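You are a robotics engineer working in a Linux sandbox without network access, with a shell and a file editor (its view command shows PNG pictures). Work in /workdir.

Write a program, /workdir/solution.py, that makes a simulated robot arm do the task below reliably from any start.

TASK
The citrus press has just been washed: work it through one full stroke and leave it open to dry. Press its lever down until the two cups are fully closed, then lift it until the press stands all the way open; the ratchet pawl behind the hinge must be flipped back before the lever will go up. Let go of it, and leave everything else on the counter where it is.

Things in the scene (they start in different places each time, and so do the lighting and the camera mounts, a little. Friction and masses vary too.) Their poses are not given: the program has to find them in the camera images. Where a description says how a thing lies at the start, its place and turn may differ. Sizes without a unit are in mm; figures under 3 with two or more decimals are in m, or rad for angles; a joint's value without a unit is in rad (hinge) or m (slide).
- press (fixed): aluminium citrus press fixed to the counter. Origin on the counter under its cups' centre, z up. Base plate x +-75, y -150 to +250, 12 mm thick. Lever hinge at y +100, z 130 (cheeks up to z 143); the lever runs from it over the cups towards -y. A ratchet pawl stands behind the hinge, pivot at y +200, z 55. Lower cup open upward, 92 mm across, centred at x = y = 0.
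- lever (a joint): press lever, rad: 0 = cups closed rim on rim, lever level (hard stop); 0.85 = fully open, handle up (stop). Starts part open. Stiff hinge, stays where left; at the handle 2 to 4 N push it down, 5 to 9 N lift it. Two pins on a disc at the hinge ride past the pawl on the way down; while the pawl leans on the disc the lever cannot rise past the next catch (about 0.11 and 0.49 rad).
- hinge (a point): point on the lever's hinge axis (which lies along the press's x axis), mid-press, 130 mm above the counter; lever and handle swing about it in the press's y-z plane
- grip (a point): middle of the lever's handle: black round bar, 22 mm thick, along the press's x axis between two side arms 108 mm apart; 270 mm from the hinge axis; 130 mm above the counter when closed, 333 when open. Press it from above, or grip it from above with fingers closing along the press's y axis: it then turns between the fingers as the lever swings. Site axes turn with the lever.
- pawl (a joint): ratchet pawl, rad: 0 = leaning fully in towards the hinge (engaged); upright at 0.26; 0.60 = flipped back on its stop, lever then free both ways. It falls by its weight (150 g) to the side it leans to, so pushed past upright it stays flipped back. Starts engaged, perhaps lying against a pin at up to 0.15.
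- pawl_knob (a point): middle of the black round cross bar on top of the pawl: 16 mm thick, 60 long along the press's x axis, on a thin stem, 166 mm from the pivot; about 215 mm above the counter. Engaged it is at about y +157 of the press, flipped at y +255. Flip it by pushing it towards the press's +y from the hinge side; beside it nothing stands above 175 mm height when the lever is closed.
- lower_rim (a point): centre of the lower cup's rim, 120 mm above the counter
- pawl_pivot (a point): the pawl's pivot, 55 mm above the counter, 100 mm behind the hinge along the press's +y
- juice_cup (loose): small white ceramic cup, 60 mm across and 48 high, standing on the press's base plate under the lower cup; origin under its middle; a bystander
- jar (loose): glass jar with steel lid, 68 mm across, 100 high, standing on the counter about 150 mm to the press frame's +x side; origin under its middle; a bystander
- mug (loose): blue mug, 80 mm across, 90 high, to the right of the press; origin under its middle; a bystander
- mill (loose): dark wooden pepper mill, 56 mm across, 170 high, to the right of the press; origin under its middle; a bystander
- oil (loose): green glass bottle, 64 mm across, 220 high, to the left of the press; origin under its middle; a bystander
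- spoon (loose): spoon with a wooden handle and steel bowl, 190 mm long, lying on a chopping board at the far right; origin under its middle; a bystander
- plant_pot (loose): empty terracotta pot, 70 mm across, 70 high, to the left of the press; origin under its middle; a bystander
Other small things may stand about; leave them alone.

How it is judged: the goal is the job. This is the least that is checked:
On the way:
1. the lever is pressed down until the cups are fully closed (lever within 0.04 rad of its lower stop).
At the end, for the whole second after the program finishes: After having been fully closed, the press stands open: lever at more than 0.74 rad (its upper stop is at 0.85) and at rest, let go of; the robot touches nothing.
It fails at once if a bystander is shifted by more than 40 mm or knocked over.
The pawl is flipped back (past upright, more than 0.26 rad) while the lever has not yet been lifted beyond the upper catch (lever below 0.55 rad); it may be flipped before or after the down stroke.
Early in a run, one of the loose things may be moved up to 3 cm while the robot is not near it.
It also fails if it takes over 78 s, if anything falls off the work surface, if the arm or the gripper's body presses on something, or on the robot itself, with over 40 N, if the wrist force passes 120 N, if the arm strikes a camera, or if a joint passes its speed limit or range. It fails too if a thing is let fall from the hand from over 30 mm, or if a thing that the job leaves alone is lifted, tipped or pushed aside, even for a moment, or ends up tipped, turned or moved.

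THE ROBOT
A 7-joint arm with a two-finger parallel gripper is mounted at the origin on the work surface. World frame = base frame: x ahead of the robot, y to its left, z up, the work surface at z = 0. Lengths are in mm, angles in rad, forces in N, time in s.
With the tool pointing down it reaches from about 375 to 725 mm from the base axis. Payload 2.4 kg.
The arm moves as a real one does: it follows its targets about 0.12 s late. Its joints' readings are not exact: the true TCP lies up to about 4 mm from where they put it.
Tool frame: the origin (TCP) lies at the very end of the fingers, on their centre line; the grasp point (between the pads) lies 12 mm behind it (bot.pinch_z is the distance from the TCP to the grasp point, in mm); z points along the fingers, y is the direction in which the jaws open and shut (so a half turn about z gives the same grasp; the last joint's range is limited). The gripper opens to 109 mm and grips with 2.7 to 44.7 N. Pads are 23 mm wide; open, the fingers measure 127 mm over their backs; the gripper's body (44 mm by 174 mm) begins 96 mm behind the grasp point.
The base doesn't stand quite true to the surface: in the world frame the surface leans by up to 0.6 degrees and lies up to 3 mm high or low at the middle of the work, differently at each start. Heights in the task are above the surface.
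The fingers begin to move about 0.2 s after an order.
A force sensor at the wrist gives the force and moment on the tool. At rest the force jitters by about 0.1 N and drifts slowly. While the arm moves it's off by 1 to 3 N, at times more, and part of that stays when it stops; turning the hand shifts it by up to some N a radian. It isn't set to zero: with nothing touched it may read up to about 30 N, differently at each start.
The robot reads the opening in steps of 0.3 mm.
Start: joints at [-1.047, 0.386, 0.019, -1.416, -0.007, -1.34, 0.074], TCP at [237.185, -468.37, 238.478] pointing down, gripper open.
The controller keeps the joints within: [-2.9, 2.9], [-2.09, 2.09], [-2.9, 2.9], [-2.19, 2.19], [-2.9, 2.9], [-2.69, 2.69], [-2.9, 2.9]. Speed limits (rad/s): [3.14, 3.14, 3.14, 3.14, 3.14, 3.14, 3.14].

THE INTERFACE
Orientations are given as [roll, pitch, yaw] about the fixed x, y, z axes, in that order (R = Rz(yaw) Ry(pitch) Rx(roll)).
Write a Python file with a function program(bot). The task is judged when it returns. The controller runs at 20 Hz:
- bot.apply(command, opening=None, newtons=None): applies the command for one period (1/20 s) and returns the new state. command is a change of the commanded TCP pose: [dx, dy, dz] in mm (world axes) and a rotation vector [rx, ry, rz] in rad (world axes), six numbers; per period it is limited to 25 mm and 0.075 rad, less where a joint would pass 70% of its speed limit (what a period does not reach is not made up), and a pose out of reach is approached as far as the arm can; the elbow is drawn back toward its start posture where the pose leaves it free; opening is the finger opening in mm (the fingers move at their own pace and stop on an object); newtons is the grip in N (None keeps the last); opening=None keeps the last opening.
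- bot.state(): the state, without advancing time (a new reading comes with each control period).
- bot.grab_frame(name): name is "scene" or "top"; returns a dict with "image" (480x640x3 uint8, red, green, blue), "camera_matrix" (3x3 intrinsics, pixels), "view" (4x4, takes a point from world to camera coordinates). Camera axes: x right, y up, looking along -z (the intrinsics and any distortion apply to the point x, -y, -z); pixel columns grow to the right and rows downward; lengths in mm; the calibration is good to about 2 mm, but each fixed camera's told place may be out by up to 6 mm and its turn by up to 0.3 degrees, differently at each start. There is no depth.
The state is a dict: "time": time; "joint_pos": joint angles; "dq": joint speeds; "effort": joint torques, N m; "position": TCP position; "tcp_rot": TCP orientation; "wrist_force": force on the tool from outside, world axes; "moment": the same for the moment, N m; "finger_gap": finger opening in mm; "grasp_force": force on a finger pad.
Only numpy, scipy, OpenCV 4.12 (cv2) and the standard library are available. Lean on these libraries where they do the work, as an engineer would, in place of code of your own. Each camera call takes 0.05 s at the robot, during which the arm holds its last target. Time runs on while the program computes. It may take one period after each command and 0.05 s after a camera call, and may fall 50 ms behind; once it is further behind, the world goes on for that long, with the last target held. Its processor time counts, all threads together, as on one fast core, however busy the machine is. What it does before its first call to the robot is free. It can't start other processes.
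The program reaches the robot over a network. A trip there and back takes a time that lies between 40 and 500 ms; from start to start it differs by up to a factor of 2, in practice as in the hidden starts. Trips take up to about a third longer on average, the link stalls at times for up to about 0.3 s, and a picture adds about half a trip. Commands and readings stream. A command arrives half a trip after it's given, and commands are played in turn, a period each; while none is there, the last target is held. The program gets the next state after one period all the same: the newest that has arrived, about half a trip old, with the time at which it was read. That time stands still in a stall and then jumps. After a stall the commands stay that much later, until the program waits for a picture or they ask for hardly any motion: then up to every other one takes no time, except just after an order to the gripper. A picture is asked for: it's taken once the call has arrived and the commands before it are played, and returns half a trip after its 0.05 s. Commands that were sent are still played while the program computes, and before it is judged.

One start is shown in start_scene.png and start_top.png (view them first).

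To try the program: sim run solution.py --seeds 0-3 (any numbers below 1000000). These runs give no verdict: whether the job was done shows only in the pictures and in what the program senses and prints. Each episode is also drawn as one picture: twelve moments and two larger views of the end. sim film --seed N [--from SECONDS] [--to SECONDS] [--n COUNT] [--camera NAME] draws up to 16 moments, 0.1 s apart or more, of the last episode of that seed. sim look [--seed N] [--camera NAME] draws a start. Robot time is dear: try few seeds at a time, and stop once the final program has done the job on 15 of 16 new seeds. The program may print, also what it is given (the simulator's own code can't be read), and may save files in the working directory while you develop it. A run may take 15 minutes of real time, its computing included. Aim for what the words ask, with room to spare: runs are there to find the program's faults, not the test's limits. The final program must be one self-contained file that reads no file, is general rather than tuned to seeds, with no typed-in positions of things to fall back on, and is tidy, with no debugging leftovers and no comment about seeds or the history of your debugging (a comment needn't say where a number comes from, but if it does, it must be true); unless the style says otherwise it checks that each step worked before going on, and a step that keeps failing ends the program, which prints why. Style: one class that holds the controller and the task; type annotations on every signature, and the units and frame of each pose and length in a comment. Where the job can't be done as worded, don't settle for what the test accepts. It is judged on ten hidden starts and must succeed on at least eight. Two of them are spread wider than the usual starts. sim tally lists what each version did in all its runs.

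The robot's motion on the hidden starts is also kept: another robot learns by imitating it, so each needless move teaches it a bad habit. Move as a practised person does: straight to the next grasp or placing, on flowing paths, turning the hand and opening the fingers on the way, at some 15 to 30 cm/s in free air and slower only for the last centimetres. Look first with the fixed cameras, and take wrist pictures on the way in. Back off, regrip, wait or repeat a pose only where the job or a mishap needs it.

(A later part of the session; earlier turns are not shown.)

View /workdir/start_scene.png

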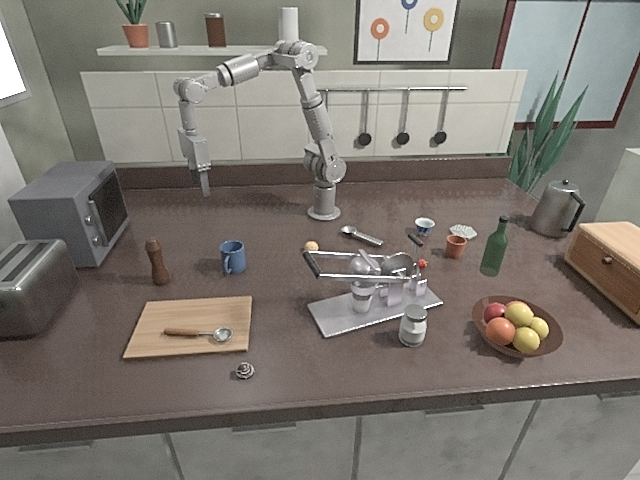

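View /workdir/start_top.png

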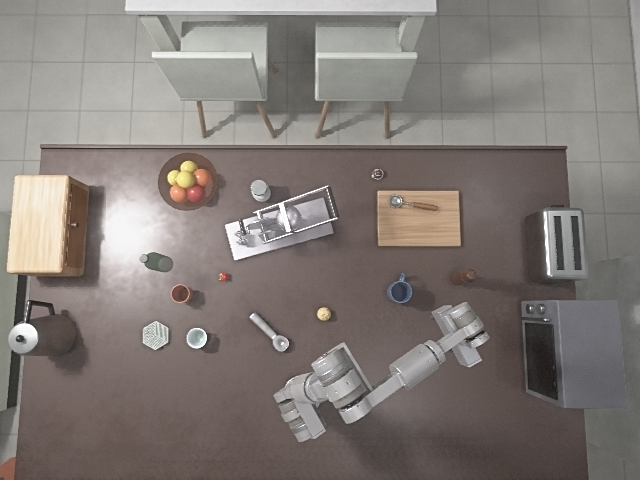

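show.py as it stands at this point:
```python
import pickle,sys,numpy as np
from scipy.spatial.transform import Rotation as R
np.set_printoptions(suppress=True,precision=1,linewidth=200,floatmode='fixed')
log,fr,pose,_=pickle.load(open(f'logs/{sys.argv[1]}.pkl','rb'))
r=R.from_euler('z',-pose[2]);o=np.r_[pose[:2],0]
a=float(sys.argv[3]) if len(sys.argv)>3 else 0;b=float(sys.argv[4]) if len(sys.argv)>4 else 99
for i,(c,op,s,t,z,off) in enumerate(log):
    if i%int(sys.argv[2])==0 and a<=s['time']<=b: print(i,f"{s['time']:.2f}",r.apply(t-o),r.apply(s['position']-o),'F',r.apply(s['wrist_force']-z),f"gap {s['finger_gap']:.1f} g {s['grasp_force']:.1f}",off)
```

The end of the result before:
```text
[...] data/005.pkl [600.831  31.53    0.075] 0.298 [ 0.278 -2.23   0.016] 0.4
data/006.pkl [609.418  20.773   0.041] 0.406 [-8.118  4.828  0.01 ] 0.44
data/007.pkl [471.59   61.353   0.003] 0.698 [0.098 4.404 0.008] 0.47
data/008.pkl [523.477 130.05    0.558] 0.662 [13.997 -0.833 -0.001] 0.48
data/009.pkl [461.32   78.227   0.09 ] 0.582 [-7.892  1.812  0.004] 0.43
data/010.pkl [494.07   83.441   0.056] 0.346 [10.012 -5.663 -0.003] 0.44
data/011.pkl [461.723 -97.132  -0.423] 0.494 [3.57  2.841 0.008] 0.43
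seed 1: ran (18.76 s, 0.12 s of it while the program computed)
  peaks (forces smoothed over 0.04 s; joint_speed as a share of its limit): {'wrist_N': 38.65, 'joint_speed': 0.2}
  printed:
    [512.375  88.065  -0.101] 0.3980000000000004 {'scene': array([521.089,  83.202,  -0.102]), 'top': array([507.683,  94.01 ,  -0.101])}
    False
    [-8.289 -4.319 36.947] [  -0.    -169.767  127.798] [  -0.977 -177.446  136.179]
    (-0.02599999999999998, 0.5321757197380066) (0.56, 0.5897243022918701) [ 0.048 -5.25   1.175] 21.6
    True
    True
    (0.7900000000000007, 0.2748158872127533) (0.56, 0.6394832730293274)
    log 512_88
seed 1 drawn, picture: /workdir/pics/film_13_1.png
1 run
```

View /workdir/pics/film_13_1.png

```bash
cd /workdir; python3 show.py 512_88 2; cat > fr.py <<'E'
import pickle,sys,cv2,numpy as np
log,fr,pose,_=pickle.load(open(f'logs/{sys.argv[1]}.pkl','rb'))
t=[]
for n,i,f in fr[2:]:
    p=f['view']@[pose[0],pose[1],200,1];u=f['camera_matrix']@(p[:3]*[1,-1,-1]);c=np.round(u[:2]/u[2])
    im=cv2.getRectSubPix(f['image'],(191,151),(float(c[0]),float(c[1])))
    t.append(cv2.resize(im,None,fx=3.3,fy=3.3,interpolation=cv2.INTER_CUBIC)[:,:,::-1])
while len(t)%3:t.append(t[0]*0)
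cv2.imwrite('pics/z.png',np.vstack([np.hstack(t[i:i+3]) for i in range(0,len(t),3)]))
E
python3 fr.py 512_88
```

View /workdir/pics/z.png

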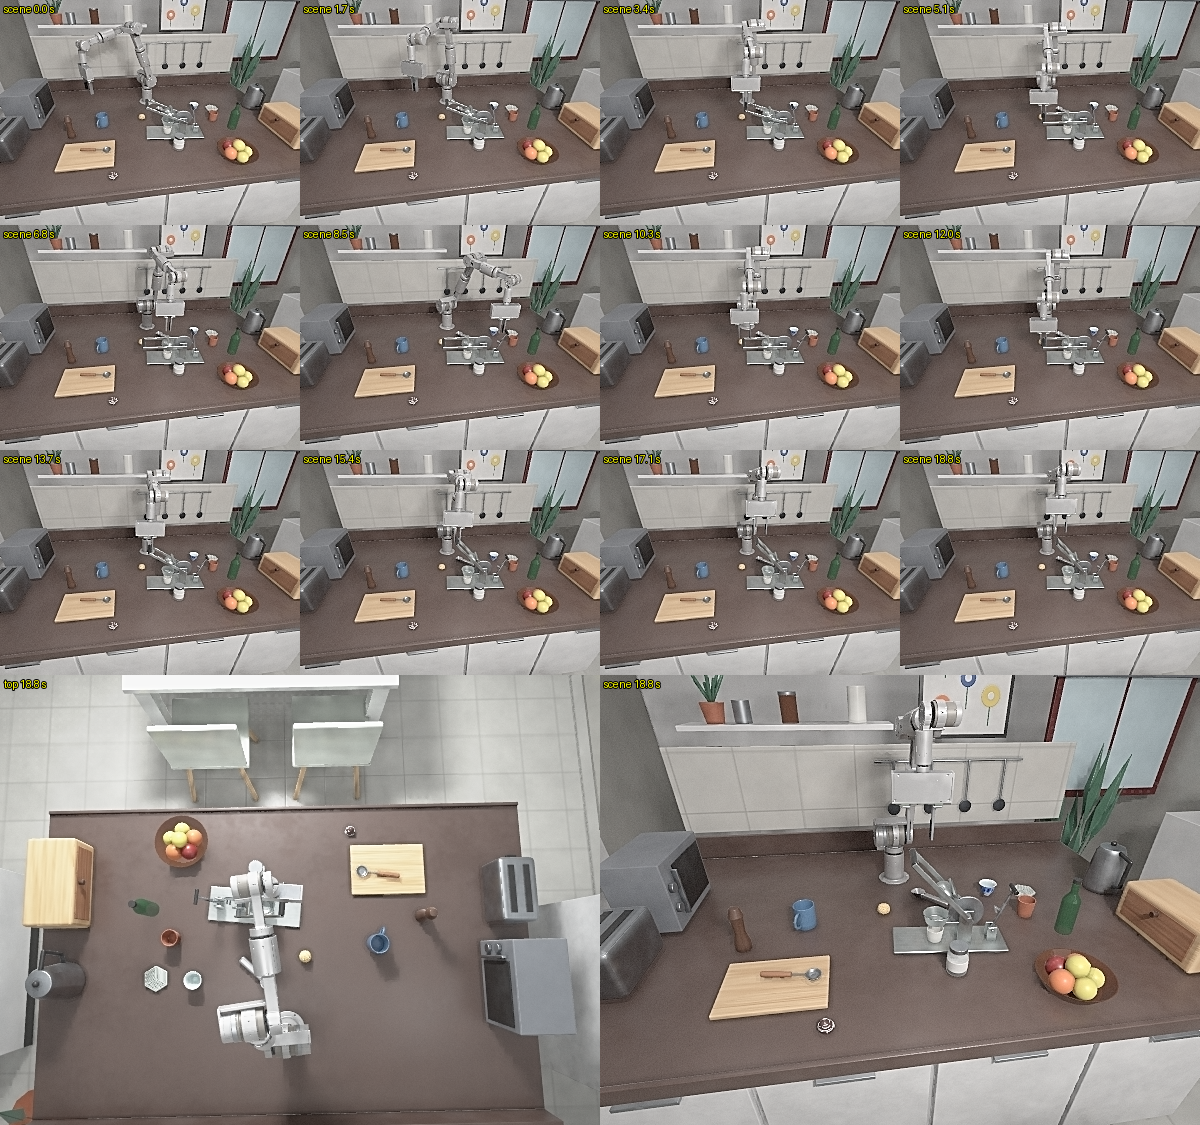

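```text
0 0.43 [-217.0 -580.4  237.2] [-217.0 -580.4  237.3] F [-0.1  0.1 -0.2] gap 108.9 g 0.0 [0.0 0.0 0.0]
2 0.53 [-215.5 -577.3  238.0] [-217.0 -580.4  237.3] F [-0.2  0.2 -0.1] gap 108.9 g 0.0 [0.0 0.0 0.0]
4 0.63 [-210.9 -568.2  240.2] [-216.7 -580.1  238.0] F [-0.0 -0.1 -0.3] gap 108.9 g 0.0 [0.0 0.0 0.0]
6 0.73 [-203.2 -553.0  243.9] [-215.3 -576.3  239.5] F [-0.8 -0.2 -1.2] gap 102.0 g 0.0 [0.0 0.0 0.0]
8 0.84 [-192.5 -531.7  248.9] [-209.6 -564.6  242.5] F [-0.3 -0.4  0.3] gap 87.0 g 0.0 [0.0 0.0 0.0]
10 0.93 [-180.3 -507.4  254.5] [-201.5 -549.5  246.2] F [-0.7 -0.2 -0.5] gap 73.7 g 0.0 [0.0 0.0 0.0]
12 1.03 [-168.1 -483.1  259.9] [-190.7 -528.6  251.2] F [-0.5 -0.8  1.2] gap 59.0 g 0.0 [0.0 0.0 0.0]
14 1.13 [-155.9 -458.9  265.1] [-178.4 -504.7  256.8] F [-0.7  0.5 -0.4] gap 44.4 g 0.0 [0.0 0.0 0.0]
16 1.23 [-143.8 -434.9  270.0] [-166.1 -480.4  262.2] F [-0.1  0.8 -0.0] gap 29.7 g 0.0 [0.0 0.0 0.0]
18 1.34 [-131.8 -411.0  274.7] [-152.9 -454.2  267.9] F [1.1 0.5 0.8] gap 17.0 g 0.0 [0.0 0.0 0.0]
20 1.44 [-120.0 -387.4  279.1] [-140.9 -430.1  272.8] F [ 2.2  1.5 -0.9] gap 15.3 g 0.0 [0.0 0.0 0.0]
22 1.53 [-108.2 -364.1  283.2] [-130.1 -408.2  277.0] F [-0.1  1.4  0.3] gap 15.0 g 0.0 [0.0 0.0 0.0]
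24 1.64 [ -96.7 -341.1  286.8] [-117.4 -382.7  281.8] F [-0.6  2.5 -0.6] gap 15.0 g 0.0 [0.0 0.0 0.0]
26 1.73 [ -85.3 -318.6  290.1] [-107.0 -361.2  285.1] F [ 0.4  1.5 -0.4] gap 15.0 g 0.0 [0.0 0.0 0.0]
28 1.83 [ -74.2 -296.5  292.8] [ -96.7 -337.8  287.7] F [0.7 1.6 1.5] gap 15.0 g 0.0 [0.0 0.0 0.0]
30 1.93 [ -63.4 -275.0  295.0] [ -86.5 -315.0  290.7] F [ 1.9  2.1 -0.4] gap 15.0 g 0.0 [0.0 0.0 0.0]
32 2.04 [ -53.0 -254.3  296.4] [ -74.5 -291.3  294.3] F [0.1 1.8 0.2] gap 15.0 g 0.0 [0.0 0.0 0.0]
34 2.13 [ -43.0 -234.4  297.1] [ -64.7 -271.6  297.0] F [-0.7  2.9 -0.2] gap 15.0 g 0.0 [0.0 0.0 0.0]
36 2.24 [ -33.5 -215.4  296.9] [ -53.4 -248.6  298.7] F [ 2.3  2.7 -0.5] gap 15.0 g 0.0 [0.0 0.0 0.0]
38 2.34 [ -24.6 -197.7  295.5] [ -43.5 -227.8  299.2] F [0.8 3.2 0.4] gap 15.0 g 0.0 [0.0 0.0 0.0]
40 2.44 [ -16.4 -181.6  292.6] [ -34.2 -209.5  298.7] F [0.3 1.6 0.2] gap 15.0 g 0.0 [0.0 0.0 0.0]
42 2.54 [  -9.4 -167.5  287.9] [ -25.6 -192.1  297.0] F [0.6 2.7 0.2] gap 15.0 g 0.0 [0.0 0.0 0.0]
44 2.63 [  -3.9 -156.6  280.7] [ -18.3 -177.7  294.1] F [1.0 2.5 0.7] gap 15.0 g 0.0 [0.0 0.0 0.0]
46 2.73 [  -0.8 -150.4  271.5] [ -10.9 -164.4  288.9] F [0.7 2.1 0.7] gap 15.0 g 0.0 [0.0 0.0 0.0]
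48 2.83 [   0.0 -148.9  262.6] [  -4.4 -154.6  281.9] F [0.9 2.8 0.6] gap 15.0 g 0.0 [0.0 0.0 0.0]
50 2.93 [   0.0 -149.0  254.4] [  -0.9 -149.8  272.8] F [-0.5 -0.2 -0.0] gap 15.0 g 0.0 [0.0 0.0 0.0]
52 3.04 [   0.0 -149.5  245.8] [  -0.3 -149.6  262.8] F [-0.1 -0.8 -0.9] gap 15.0 g 0.0 [0.0 0.0 0.0]
54 3.14 [   0.0 -151.5  236.0] [  -0.3 -150.6  254.1] F [-0.1 -0.3 -0.5] gap 15.0 g 0.0 [0.0 0.0 0.0]
56 3.24 [   0.0 -156.1  223.1] [  -0.5 -153.6  245.8] F [-0.0 -0.6  2.2] gap 15.0 g 1.6 [0.0 0.0 0.0]
58 3.33 [  -0.0 -160.6  208.5] [  -0.5 -157.9  236.0] F [-0.8 -0.5  1.9] gap 15.0 g 1.2 [0.0 0.0 0.0]
60 3.43 [  -0.0 -164.1  193.6] [  -0.6 -162.9  222.9] F [ 0.3 -1.4  3.3] gap 15.0 g 1.5 [0.0 0.0 0.0]
62 3.54 [   0.0 -166.9  178.5] [  -0.7 -168.0  207.2] F [-1.0 -1.6  2.0] gap 15.0 g 1.6 [0.0 0.0 0.0]
64 3.63 [  -0.0 -168.7  163.5] [  -0.8 -171.6  193.5] F [ 0.4 -1.8  1.6] gap 15.0 g 1.5 [0.0 0.0 0.0]
66 3.73 [   0.0 -169.5  153.7] [  -0.9 -174.4  178.5] F [ 0.2 -1.3  2.2] gap 15.0 g 1.8 [0.0 0.0 0.0]
68 3.83 [   0.0 -169.7  150.2] [  -1.0 -176.2  164.6] F [-0.1 -2.2  1.4] gap 15.0 g 1.5 [0.0 0.0 0.0]
70 3.93 [   0.0 -169.8  147.8] [  -1.1 -176.9  155.8] F [-0.4 -3.9  0.8] gap 15.0 g 1.9 [0.0 0.0 0.0]
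72 4.03 [   0.0 -169.8  145.3] [  -1.2 -177.0  152.0] F [ 0.0 -5.7  2.0] gap 15.0 g 3.7 [0.0 0.0 0.0]
74 4.14 [  -0.0 -169.9  142.8] [  -1.2 -177.2  149.1] F [ 0.5 -6.4  1.9] gap 15.0 g 3.1 [0.0 0.0 0.0]
76 4.23 [  -0.0 -169.9  140.3] [  -1.2 -177.3  146.8] F [ 0.5 -7.4  1.8] gap 15.0 g 3.1 [0.0 0.0 0.0]
78 4.33 [   0.0 -170.0  137.8] [  -1.2 -177.4  144.3] F [ 0.1 -7.0  2.0] gap 15.0 g 3.0 [0.0 0.0 0.0]
80 4.44 [   0.0 -169.9  135.3] [  -1.2 -177.4  141.6] F [ 0.2 -7.3  2.0] gap 15.0 g 3.1 [0.0 0.0 0.0]
82 4.53 [   0.0 -169.9  132.8] [  -1.3 -177.5  139.3] F [ 0.4 -7.2  1.7] gap 15.0 g 3.1 [0.0 0.0 0.0]
84 4.64 [  -0.0 -169.8  130.3] [  -1.2 -177.5  137.0] F [-0.6 -6.3  9.9] gap 15.0 g 5.6 [0.0 0.0 0.0]
86 4.73 [  -0.0 -169.8  127.8] [  -1.1 -177.5  136.7] F [-3.8 -5.9 19.6] gap 15.0 g 8.9 [0.0 0.0 0.0]
88 4.83 [  -0.0 -169.8  127.8] [  -1.0 -177.5  136.3] F [-7.0 -4.8 31.3] gap 15.0 g 13.8 [0.0 0.0 0.0]
90 4.93 [  -0.0 -169.8  127.8] [  -1.0 -177.5  136.2] F [-8.7 -4.5 35.9] gap 15.0 g 16.2 [0.0 0.0 0.0]
92 5.03 [  -0.0 -169.8  127.8] [  -1.0 -177.5  136.2] F [-8.4 -4.5 37.3] gap 15.3 g 16.8 [0.0 0.0 0.0]
94 5.13 [  -0.0 -169.8  127.8] [  -1.0 -177.4  136.2] F [-8.0 -4.4 37.2] gap 15.3 g 16.7 [0.0 0.0 0.0]
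96 5.23 [  -0.0 -169.8  127.8] [  -1.0 -177.4  136.2] F [-8.2 -4.4 37.3] gap 15.3 g 16.6 [0.0 0.0 0.0]
98 5.33 [  -0.0 -169.8  127.8] [  -1.0 -177.4  136.2] F [-8.3 -4.3 36.9] gap 15.3 g 16.6 [0.0 0.0 0.0]
100 5.73 [  -0.0 -169.6  131.4] [  -1.0 -177.4  136.2] F [-8.2 -4.5 37.1] gap 15.3 g 16.6 [0.0 0.0 0.0]
102 5.84 [  -0.0 -168.5  142.0] [  -1.0 -177.4  136.3] F [-6.2 -5.4 29.9] gap 15.3 g 14.3 [0.0 0.0 0.0]
104 5.94 [  -0.0 -165.3  159.4] [  -1.1 -177.3  137.3] F [ 0.0 -8.7  0.1] gap 15.0 g 3.2 [0.0 0.0 0.0]
106 6.04 [  -0.0 -156.7  182.1] [  -4.1 -168.3  145.2] F [-0.2 -3.0 -0.7] gap 15.0 g 0.0 [0.0 0.0 0.0]
108 6.13 [   0.0 -142.9  201.3] [  -2.8 -159.1  161.6] F [ 0.4  0.1 -1.3] gap 15.0 g 0.0 [0.0 0.0 0.0]
110 6.24 [  -0.0 -124.2  215.0] [  -1.8 -149.7  184.5] F [-0.5  0.2  0.4] gap 15.0 g 0.0 [0.0 0.0 0.0]
112 6.33 [ -0.0 -99.7 223.6] [  -2.3 -140.1  200.7] F [-0.4 -2.2 -1.0] gap 15.0 g 0.0 [0.0 0.0 0.0]
114 6.43 [ -0.0 -71.7 226.5] [  -2.9 -119.0  213.3] F [ 0.6 -0.1  0.1] gap 15.0 g 0.0 [0.0 0.0 0.0]
116 6.53 [ -0.0 -43.5 226.6] [ -2.6 -93.3 220.7] F [-0.0 -0.6 -0.4] gap 15.0 g 0.0 [0.0 0.0 0.0]
118 6.63 [ -0.0 -15.7 226.0] [ -2.6 -63.2 224.6] F [ 0.3 -1.1 -0.1] gap 15.0 g 0.0 [0.0 0.0 0.0]
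120 6.73 [  0.0  11.2 224.4] [ -3.1 -32.8 225.4] F [-0.7 -1.2  0.4] gap 15.0 g 0.0 [0.0 0.0 0.0]
122 6.83 [ -0.0  36.7 221.6] [ -3.2  -5.9 224.7] F [-0.6 -0.1 -2.5] gap 15.0 g 0.0 [0.0 0.0 0.0]
124 6.94 [  0.0  59.9 217.3] [ -3.5  22.8 222.6] F [-0.8  0.2 -0.1] gap 15.0 g 0.0 [0.0 0.0 0.0]
126 7.04 [ -0.0  80.1 212.1] [ -3.7  47.7 219.3] F [ 0.3  0.2 -0.9] gap 15.0 g 0.0 [0.0 0.0 0.0]
128 7.14 [ -0.0  97.7 208.0] [ -4.3  69.8 214.7] F [-0.4  0.6 -0.4] gap 15.0 g 0.0 [0.0 0.0 0.0]
130 7.23 [ -0.0 112.8 205.2] [ -4.6  87.6 210.3] F [-0.1 -0.9 -1.6] gap 15.0 g 0.0 [0.0 0.0 0.0]
132 7.33 [ -0.0 125.5 204.0] [ -4.4 104.3 206.7] F [-0.7 -0.5 -0.4] gap 15.0 g 0.0 [0.0 0.0 0.0]
134 7.43 [ -0.0 136.2 204.0] [ -3.1 117.5 204.9] F [-0.1 -0.3 -0.5] gap 15.0 g 0.0 [0.0 0.0 0.0]
136 7.53 [  0.0 146.3 204.0] [ -2.5 127.8 204.6] F [ 0.0 -1.3 -0.8] gap 15.0 g 0.0 [0.0 0.0 0.0]
138 7.64 [  0.0 156.3 204.0] [ -1.8 137.4 204.9] F [-0.6 -1.3 -0.0] gap 15.0 g 0.2 [0.0 0.0 0.0]
140 7.74 [ -0.0 166.3 204.0] [ -0.8 146.7 205.1] F [-0.3 -1.4  0.8] gap 15.0 g 0.1 [0.0 0.0 0.0]
142 7.83 [ -0.0 176.6 204.0] [ -0.1 155.2 205.1] F [-1.0 -0.4  0.2] gap 15.0 g 0.1 [0.0 0.0 0.0]
144 7.93 [ -0.0 187.2 204.0] [ -0.1 165.7 205.2] F [-0.1 -1.2 -0.0] gap 15.0 g 0.0 [0.0 0.0 0.0]
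146 8.03 [ -0.0 198.3 204.0] [ -0.2 176.5 205.2] F [-0.7 -0.1 -0.6] gap 15.0 g 0.0 [0.0 0.0 0.0]
148 8.14 [ -0.0 208.4 204.0] [ -0.3 188.3 205.2] F [ 0.1 -0.3 -0.2] gap 15.0 g 0.0 [0.0 0.0 0.0]
150 8.23 [  0.0 212.0 204.0] [ -0.4 198.6 205.2] F [-0.5  0.1 -1.2] gap 15.0 g 0.0 [0.0 0.0 0.0]
152 8.34 [  0.0 208.7 204.8] [ -1.4 210.6 205.1] F [-0.1 -0.8 -0.6] gap 15.0 g 0.0 [0.0 0.0 0.0]
154 8.43 [ -0.0 198.6 207.2] [ -1.8 212.5 205.2] F [-0.1 -0.0 -0.7] gap 15.0 g 0.0 [0.0 0.0 0.0]
156 8.53 [  0.0 181.8 210.8] [ -1.3 209.0 205.3] F [-0.6  0.4 -0.9] gap 16.1 g 0.0 [0.0 0.0 0.0]
158 8.63 [  0.0 158.0 214.9] [ -1.1 197.2 207.7] F [-0.5  0.6 -0.7] gap 27.4 g 0.0 [0.0 0.0 0.0]
160 8.73 [  0.0 130.6 218.9] [ -0.6 178.2 211.8] F [ 0.5 -0.2 -1.3] gap 41.8 g 0.0 [0.0 0.0 0.0]
162 8.83 [  0.0 103.0 222.1] [ -0.1 153.5 216.4] F [ 0.4 -0.8 -0.5] gap 55.6 g 0.0 [0.0 0.0 0.0]
164 8.93 [ -0.0  75.3 224.7] [  0.4 126.1 220.5] F [-1.2 -0.2 -1.9] gap 59.6 g 0.0 [0.0 0.0 0.0]
166 9.03 [ -0.0  47.6 226.7] [  0.5  98.4 223.7] F [-0.1 -0.9 -1.2] gap 59.9 g 0.0 [0.0 0.0 0.0]
168 9.13 [ -0.0  19.9 228.3] [  0.5  70.6 226.3] F [-0.6 -0.2 -0.0] gap 59.9 g 0.0 [0.0 0.0 0.0]
170 9.23 [  0.0  -7.8 229.6] [  0.5  42.9 228.4] F [ 0.5 -0.3  0.0] gap 59.9 g 0.0 [0.0 0.0 0.0]
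172 9.33 [  0.0 -35.6 230.4] [  0.5  15.1 230.0] F [-0.3 -0.8 -0.3] gap 59.9 g 0.0 [0.0 0.0 0.0]
174 9.43 [ -0.0 -63.3 230.4] [  0.4 -12.7 231.2] F [-0.2 -0.2 -0.1] gap 59.9 g 0.0 [0.0 0.0 0.0]
176 9.53 [  0.0 -90.7 229.2] [  0.3 -40.5 231.9] F [-1.0 -0.2 -0.9] gap 59.9 g 0.0 [0.0 0.0 0.0]
178 9.63 [  -0.0 -117.6  226.2] [  0.2 -68.1 231.7] F [-0.9 -0.8 -0.5] gap 59.9 g 0.0 [0.0 0.0 0.0]
180 9.74 [  -0.0 -142.4  220.4] [ -0.1 -97.8 230.1] F [ 0.5 -0.7  0.3] gap 59.9 g 0.0 [0.0 0.0 0.0]
182 9.83 [   0.0 -159.8  211.7] [  -0.3 -122.3  227.1] F [ 0.4 -0.8 -0.1] gap 59.9 g 0.0 [0.0 0.0 0.0]
184 9.93 [   0.0 -168.3  201.5] [  -0.6 -148.4  222.4] F [ 0.4 -0.8 -0.9] gap 59.9 g 0.0 [0.0 0.0 0.0]
186 10.03 [  -0.0 -170.0  189.0] [  -1.6 -167.0  214.2] F [ 0.1 -1.5 -0.4] gap 59.9 g 0.0 [0.0 0.0 0.0]
188 10.13 [  -0.0 -170.0  171.4] [  -1.0 -172.1  202.8] F [ 0.4 -1.5  0.0] gap 59.9 g 0.0 [0.0 0.0 0.0]
190 10.23 [  -0.0 -170.0  154.8] [   0.0 -170.1  188.6] F [ 0.1 -0.5  1.0] gap 59.9 g 0.0 [0.0 0.0 0.0]
192 10.33 [  -0.0 -170.0  140.7] [   0.1 -168.6  171.7] F [ 0.7  0.1 -1.0] gap 59.9 g 0.0 [0.0 0.0 0.0]
194 10.43 [  -0.0 -170.0  128.7] [  -0.5 -169.7  155.6] F [-0.1 -0.4  0.2] gap 59.9 g 0.0 [0.0 0.0 0.0]
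196 10.54 [  -0.0 -170.0  118.6] [  -0.6 -170.3  140.7] F [-0.4 -1.0 -1.5] gap 59.9 g 0.0 [0.0 0.0 0.0]
198 10.64 [  -0.0 -170.0  111.9] [  -0.6 -170.7  129.1] F [-0.0 -1.1 -1.0] gap 59.9 g 0.0 [0.0 0.0 0.0]
200 10.73 [  -0.0 -170.0  111.0] [  -0.6 -170.9  120.0] F [-0.3 -0.7 -1.1] gap 59.9 g 0.0 [0.0 0.0 0.0]
202 10.83 [  -0.0 -170.0  111.0] [  -0.8 -171.1  114.2] F [-0.4 -0.0 -0.9] gap 59.9 g 0.0 [0.0 0.0 0.0]
204 10.93 [  -0.0 -170.0  111.0] [  -0.6 -171.2  112.8] F [-0.0 -0.5 -0.6] gap 59.9 g 0.0 [0.0 0.0 0.0]
206 11.03 [  -0.0 -170.0  111.0] [  -0.5 -171.2  112.6] F [0.0 0.1 0.1] gap 59.9 g 0.0 [0.0 0.0 0.0]
208 11.13 [  -0.0 -170.0  111.0] [  -0.5 -171.2  112.5] F [-0.0  0.1  0.1] gap 59.9 g 0.0 [0.0 0.0 0.0]
210 11.23 [  -0.0 -170.0  111.0] [  -0.6 -171.2  112.4] F [-0.0 -0.1  0.0] gap 59.9 g 0.0 [0.0 0.0 0.0]
212 11.33 [  -0.0 -170.0  111.0] [  -0.6 -171.3  112.4] F [-0.1  0.1 -0.1] gap 54.1 g 0.0 [0.0 0.0 0.0]
214 11.43 [  -0.0 -170.0  111.0] [  -0.7 -171.3  112.3] F [-0.3 -0.1 -0.1] gap 40.6 g 0.0 [0.0 0.0 0.0]
216 11.53 [  -0.0 -170.0  111.0] [  -0.5 -176.0  112.4] F [ 0.0 -2.6 -0.9] gap 25.9 g 0.6 [0.0 0.0 0.0]
218 11.64 [  -0.0 -170.0  111.0] [  -0.6 -178.0  112.5] F [-0.1 -5.8 -0.8] gap 21.6 g 25.0 [0.0 0.0 0.0]
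220 11.74 [  -0.0 -170.0  111.0] [  -0.6 -178.0  112.5] F [ 0.0 -5.1  0.8] gap 21.6 g 25.0 [0.0 0.0 0.0]
222 11.84 [  -0.0 -170.0  111.0] [  -0.6 -178.0  112.5] F [-0.2 -5.3  0.7] gap 21.6 g 25.0 [0.0 0.0 0.0]
224 11.93 [  -0.0 -170.0  111.0] [  -0.6 -178.0  112.5] F [-0.1 -5.2  0.8] gap 21.6 g 25.0 [0.0 0.0 0.0]
226 12.03 [  -0.0 -170.0  111.0] [  -0.6 -178.0  112.5] F [ 0.0 -5.3  1.2] gap 21.6 g 25.0 [0.0 0.0 0.0]
228 12.43 [  -0.0 -169.9  114.5] [  -0.6 -178.0  112.5] F [-0.2 -5.2  1.7] gap 21.6 g 25.0 [0.0 0.0 0.0]
230 12.53 [  -0.0 -169.5  124.7] [  -0.6 -178.0  112.5] F [ 1.2 -5.6 -0.7] gap 21.6 g 25.0 [0.0 0.0 0.0]
232 12.62 [   0.0 -168.4  139.5] [  -0.7 -178.0  115.1] F [ 4.5 -6.1 -8.8] gap 21.6 g 25.0 [0.0 0.0 0.0]
234 12.73 [   0.0 -166.4  154.2] [  -0.6 -177.6  126.6] F [ 4.3 -6.5 -8.0] gap 21.6 g 25.0 [0.0 0.0 0.0]
236 12.82 [  -0.0 -163.7  168.8] [  -0.5 -176.7  139.5] F [ 4.3 -5.2 -8.2] gap 21.6 g 25.0 [0.0 0.0 0.0]
238 12.93 [   0.0 -160.1  183.2] [  -0.4 -174.7  155.2] F [ 5.0 -4.9 -7.7] gap 21.6 g 25.0 [0.0 0.0 0.0]
240 13.03 [   0.0 -155.7  197.4] [  -0.4 -172.4  168.6] F [ 3.4 -5.5 -7.6] gap 21.6 g 25.0 [0.0 0.0 0.0]
242 13.12 [  -0.0 -150.6  211.3] [  -0.3 -169.1  182.9] F [ 4.3 -5.2 -7.1] gap 21.6 g 25.0 [0.0 0.0 0.0]
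244 13.23 [   0.0 -144.7  225.0] [  -0.2 -164.8  198.3] F [ 5.0 -6.3 -7.2] gap 21.6 g 25.0 [0.0 0.0 0.0]
246 13.33 [   0.0 -138.0  238.3] [  -0.1 -160.1  212.2] F [ 4.4 -6.7 -7.0] gap 21.6 g 25.0 [0.0 0.0 0.0]
248 13.43 [   0.0 -130.7  251.2] [   0.0 -154.6  225.8] F [ 3.2 -7.6 -6.5] gap 21.6 g 25.0 [0.0 0.0 0.0]
250 13.53 [   0.0 -122.6  263.7] [   0.1 -149.1  238.0] F [ 3.4 -8.2 -6.6] gap 21.6 g 25.0 [0.0 0.0 0.0]
252 13.63 [  -0.0 -113.9  275.7] [   0.2 -142.3  251.2] F [ 3.4 -9.2 -5.5] gap 21.6 g 25.0 [0.0 0.0 0.0]
254 13.72 [   0.0 -104.5  287.2] [   0.3 -135.7  262.5] F [ 2.8 -9.6 -5.0] gap 21.6 g 25.0 [0.0 0.0 0.0]
256 13.82 [  0.0 -96.0 296.6] [   0.4 -127.9  274.7] F [  3.2 -10.3  -4.5] gap 21.6 g 25.0 [0.0 0.0 0.0]
258 13.93 [ -0.0 -91.9 300.9] [   0.5 -119.7  286.1] F [  1.8 -10.8  -1.9] gap 21.6 g 25.0 [0.0 0.0 0.0]
260 14.03 [ -0.0 -90.1 302.6] [   0.6 -112.9  294.8] F [  1.7 -11.6  -0.9] gap 21.6 g 25.0 [0.0 0.0 0.0]
262 14.12 [ -0.0 -88.3 304.3] [   0.6 -109.3  299.1] F [  2.0 -11.2  -0.3] gap 21.6 g 25.0 [0.0 0.0 0.0]
264 14.22 [ -0.0 -86.5 306.0] [   0.6 -107.4  301.4] F [  1.9 -11.5   0.2] gap 21.6 g 25.0 [0.0 0.0 0.0]
266 14.32 [  0.0 -84.7 307.7] [   0.6 -105.8  303.2] F [  1.7 -11.6   0.1] gap 21.6 g 25.0 [0.0 0.0 0.0]
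268 14.43 [  0.0 -82.9 309.4] [   0.6 -104.0  305.2] F [  1.9 -11.7  -0.1] gap 21.6 g 25.0 [0.0 0.0 0.0]
270 14.53 [ -0.0 -81.0 311.1] [   0.7 -102.6  306.8] F [  1.7 -11.8   0.3] gap 21.6 g 25.0 [0.0 0.0 0.0]
272 14.62 [ -0.0 -79.2 312.8] [   0.7 -100.9  308.6] F [  2.3 -11.8   0.7] gap 21.6 g 25.0 [0.0 0.0 0.0]
274 14.72 [ -0.0 -77.3 314.4] [  0.7 -99.2 310.4] F [  2.2 -12.3   1.0] gap 21.6 g 25.0 [0.0 0.0 0.0]
276 14.83 [ -0.0 -75.4 316.1] [  0.7 -97.4 312.4] F [  2.4 -12.2   1.3] gap 21.6 g 25.0 [0.0 0.0 0.0]
278 14.93 [ -0.0 -73.6 317.8] [  0.7 -95.8 314.0] F [  2.2 -12.5   1.4] gap 21.6 g 25.0 [0.0 0.0 0.0]
280 15.03 [  0.0 -72.0 319.1] [  0.7 -94.0 315.8] F [  2.6 -13.1   1.5] gap 21.6 g 25.0 [0.0 0.0 0.0]
282 15.12 [  0.0 -72.0 319.1] [  0.7 -92.2 317.6] F [  2.4 -12.9   2.1] gap 21.6 g 25.0 [0.0 0.0 0.0]
284 15.22 [  0.0 -72.0 319.1] [  0.8 -91.1 318.7] F [  2.6 -12.6   1.8] gap 21.6 g 25.0 [0.0 0.0 0.0]
286 15.32 [  0.0 -72.0 319.1] [  0.8 -90.8 318.9] F [  2.8 -12.6   1.6] gap 21.6 g 25.0 [0.0 0.0 0.0]
288 15.43 [  0.0 -72.0 319.1] [  0.8 -90.8 319.0] F [  2.9 -12.9   1.9] gap 21.6 g 25.0 [0.0 0.0 0.0]
290 15.53 [  0.0 -72.0 319.1] [  0.8 -90.7 319.0] F [  2.6 -12.9   1.9] gap 21.6 g 25.0 [0.0 0.0 0.0]
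292 15.78 [ -0.0 -72.0 319.1] [  0.8 -90.6 319.1] F [  2.6 -13.1   2.0] gap 21.6 g 25.0 [0.0 0.0 0.0]
294 15.88 [ -0.0 -72.0 319.1] [  0.8 -90.6 319.1] F [  2.5 -13.2   2.1] gap 21.6 g 25.0 [0.0 0.0 0.0]
296 15.98 [ -0.0 -72.0 319.1] [  0.8 -89.4 319.3] F [  1.7 -10.2   4.1] gap 24.2 g 5.2 [0.0 0.0 0.0]
298 16.07 [ -0.0 -72.0 319.1] [  0.7 -83.8 319.1] F [ 0.2 -4.2  3.2] gap 35.1 g 2.1 [0.0 0.0 0.0]
300 16.18 [ -0.0 -72.0 319.1] [  0.3 -76.0 318.4] F [-0.7 -0.7  1.0] gap 50.7 g 0.5 [0.0 0.0 0.0]
302 16.27 [ -0.0 -72.0 319.1] [ -0.0 -72.1 318.3] F [ 0.4 -0.8 -0.0] gap 58.8 g 0.7 [0.0 0.0 0.0]
304 16.38 [ -0.0 -72.0 319.1] [ -0.8 -71.7 318.4] F [-0.1 -0.9  0.0] gap 59.9 g 0.0 [0.0 0.0 0.0]
306 16.48 [ -0.0 -72.0 319.1] [ -1.5 -71.4 318.8] F [-0.3 -1.2 -0.5] gap 59.9 g 0.3 [0.0 0.0 0.0]
308 16.58 [ -0.0 -72.0 322.4] [ -1.5 -71.4 319.4] F [-0.2 -0.4 -0.4] gap 59.9 g 0.1 [0.0 0.0 0.0]
310 16.68 [ -0.0 -72.0 332.4] [ -1.5 -71.6 320.7] F [-0.5 -0.2 -0.3] gap 59.9 g 0.0 [0.0 0.0 0.0]
312 16.78 [ -0.0 -72.0 348.9] [ -1.2 -72.0 326.5] F [-0.3 -0.1 -0.8] gap 59.9 g 0.0 [0.0 0.0 0.0]
314 16.88 [ -0.0 -72.0 368.4] [ -1.2 -72.1 336.7] F [-0.5  0.0 -1.0] gap 59.9 g 0.0 [0.0 0.0 0.0]
316 16.98 [ -0.0 -72.0 381.6] [ -0.9 -71.9 354.0] F [-0.6 -0.5  0.5] gap 59.9 g 0.0 [0.0 0.0 0.0]
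318 17.07 [ -0.0 -72.0 388.3] [ -0.9 -71.9 372.5] F [-0.3 -0.3 -0.3] gap 59.9 g 0.0 [0.0 0.0 0.0]
```

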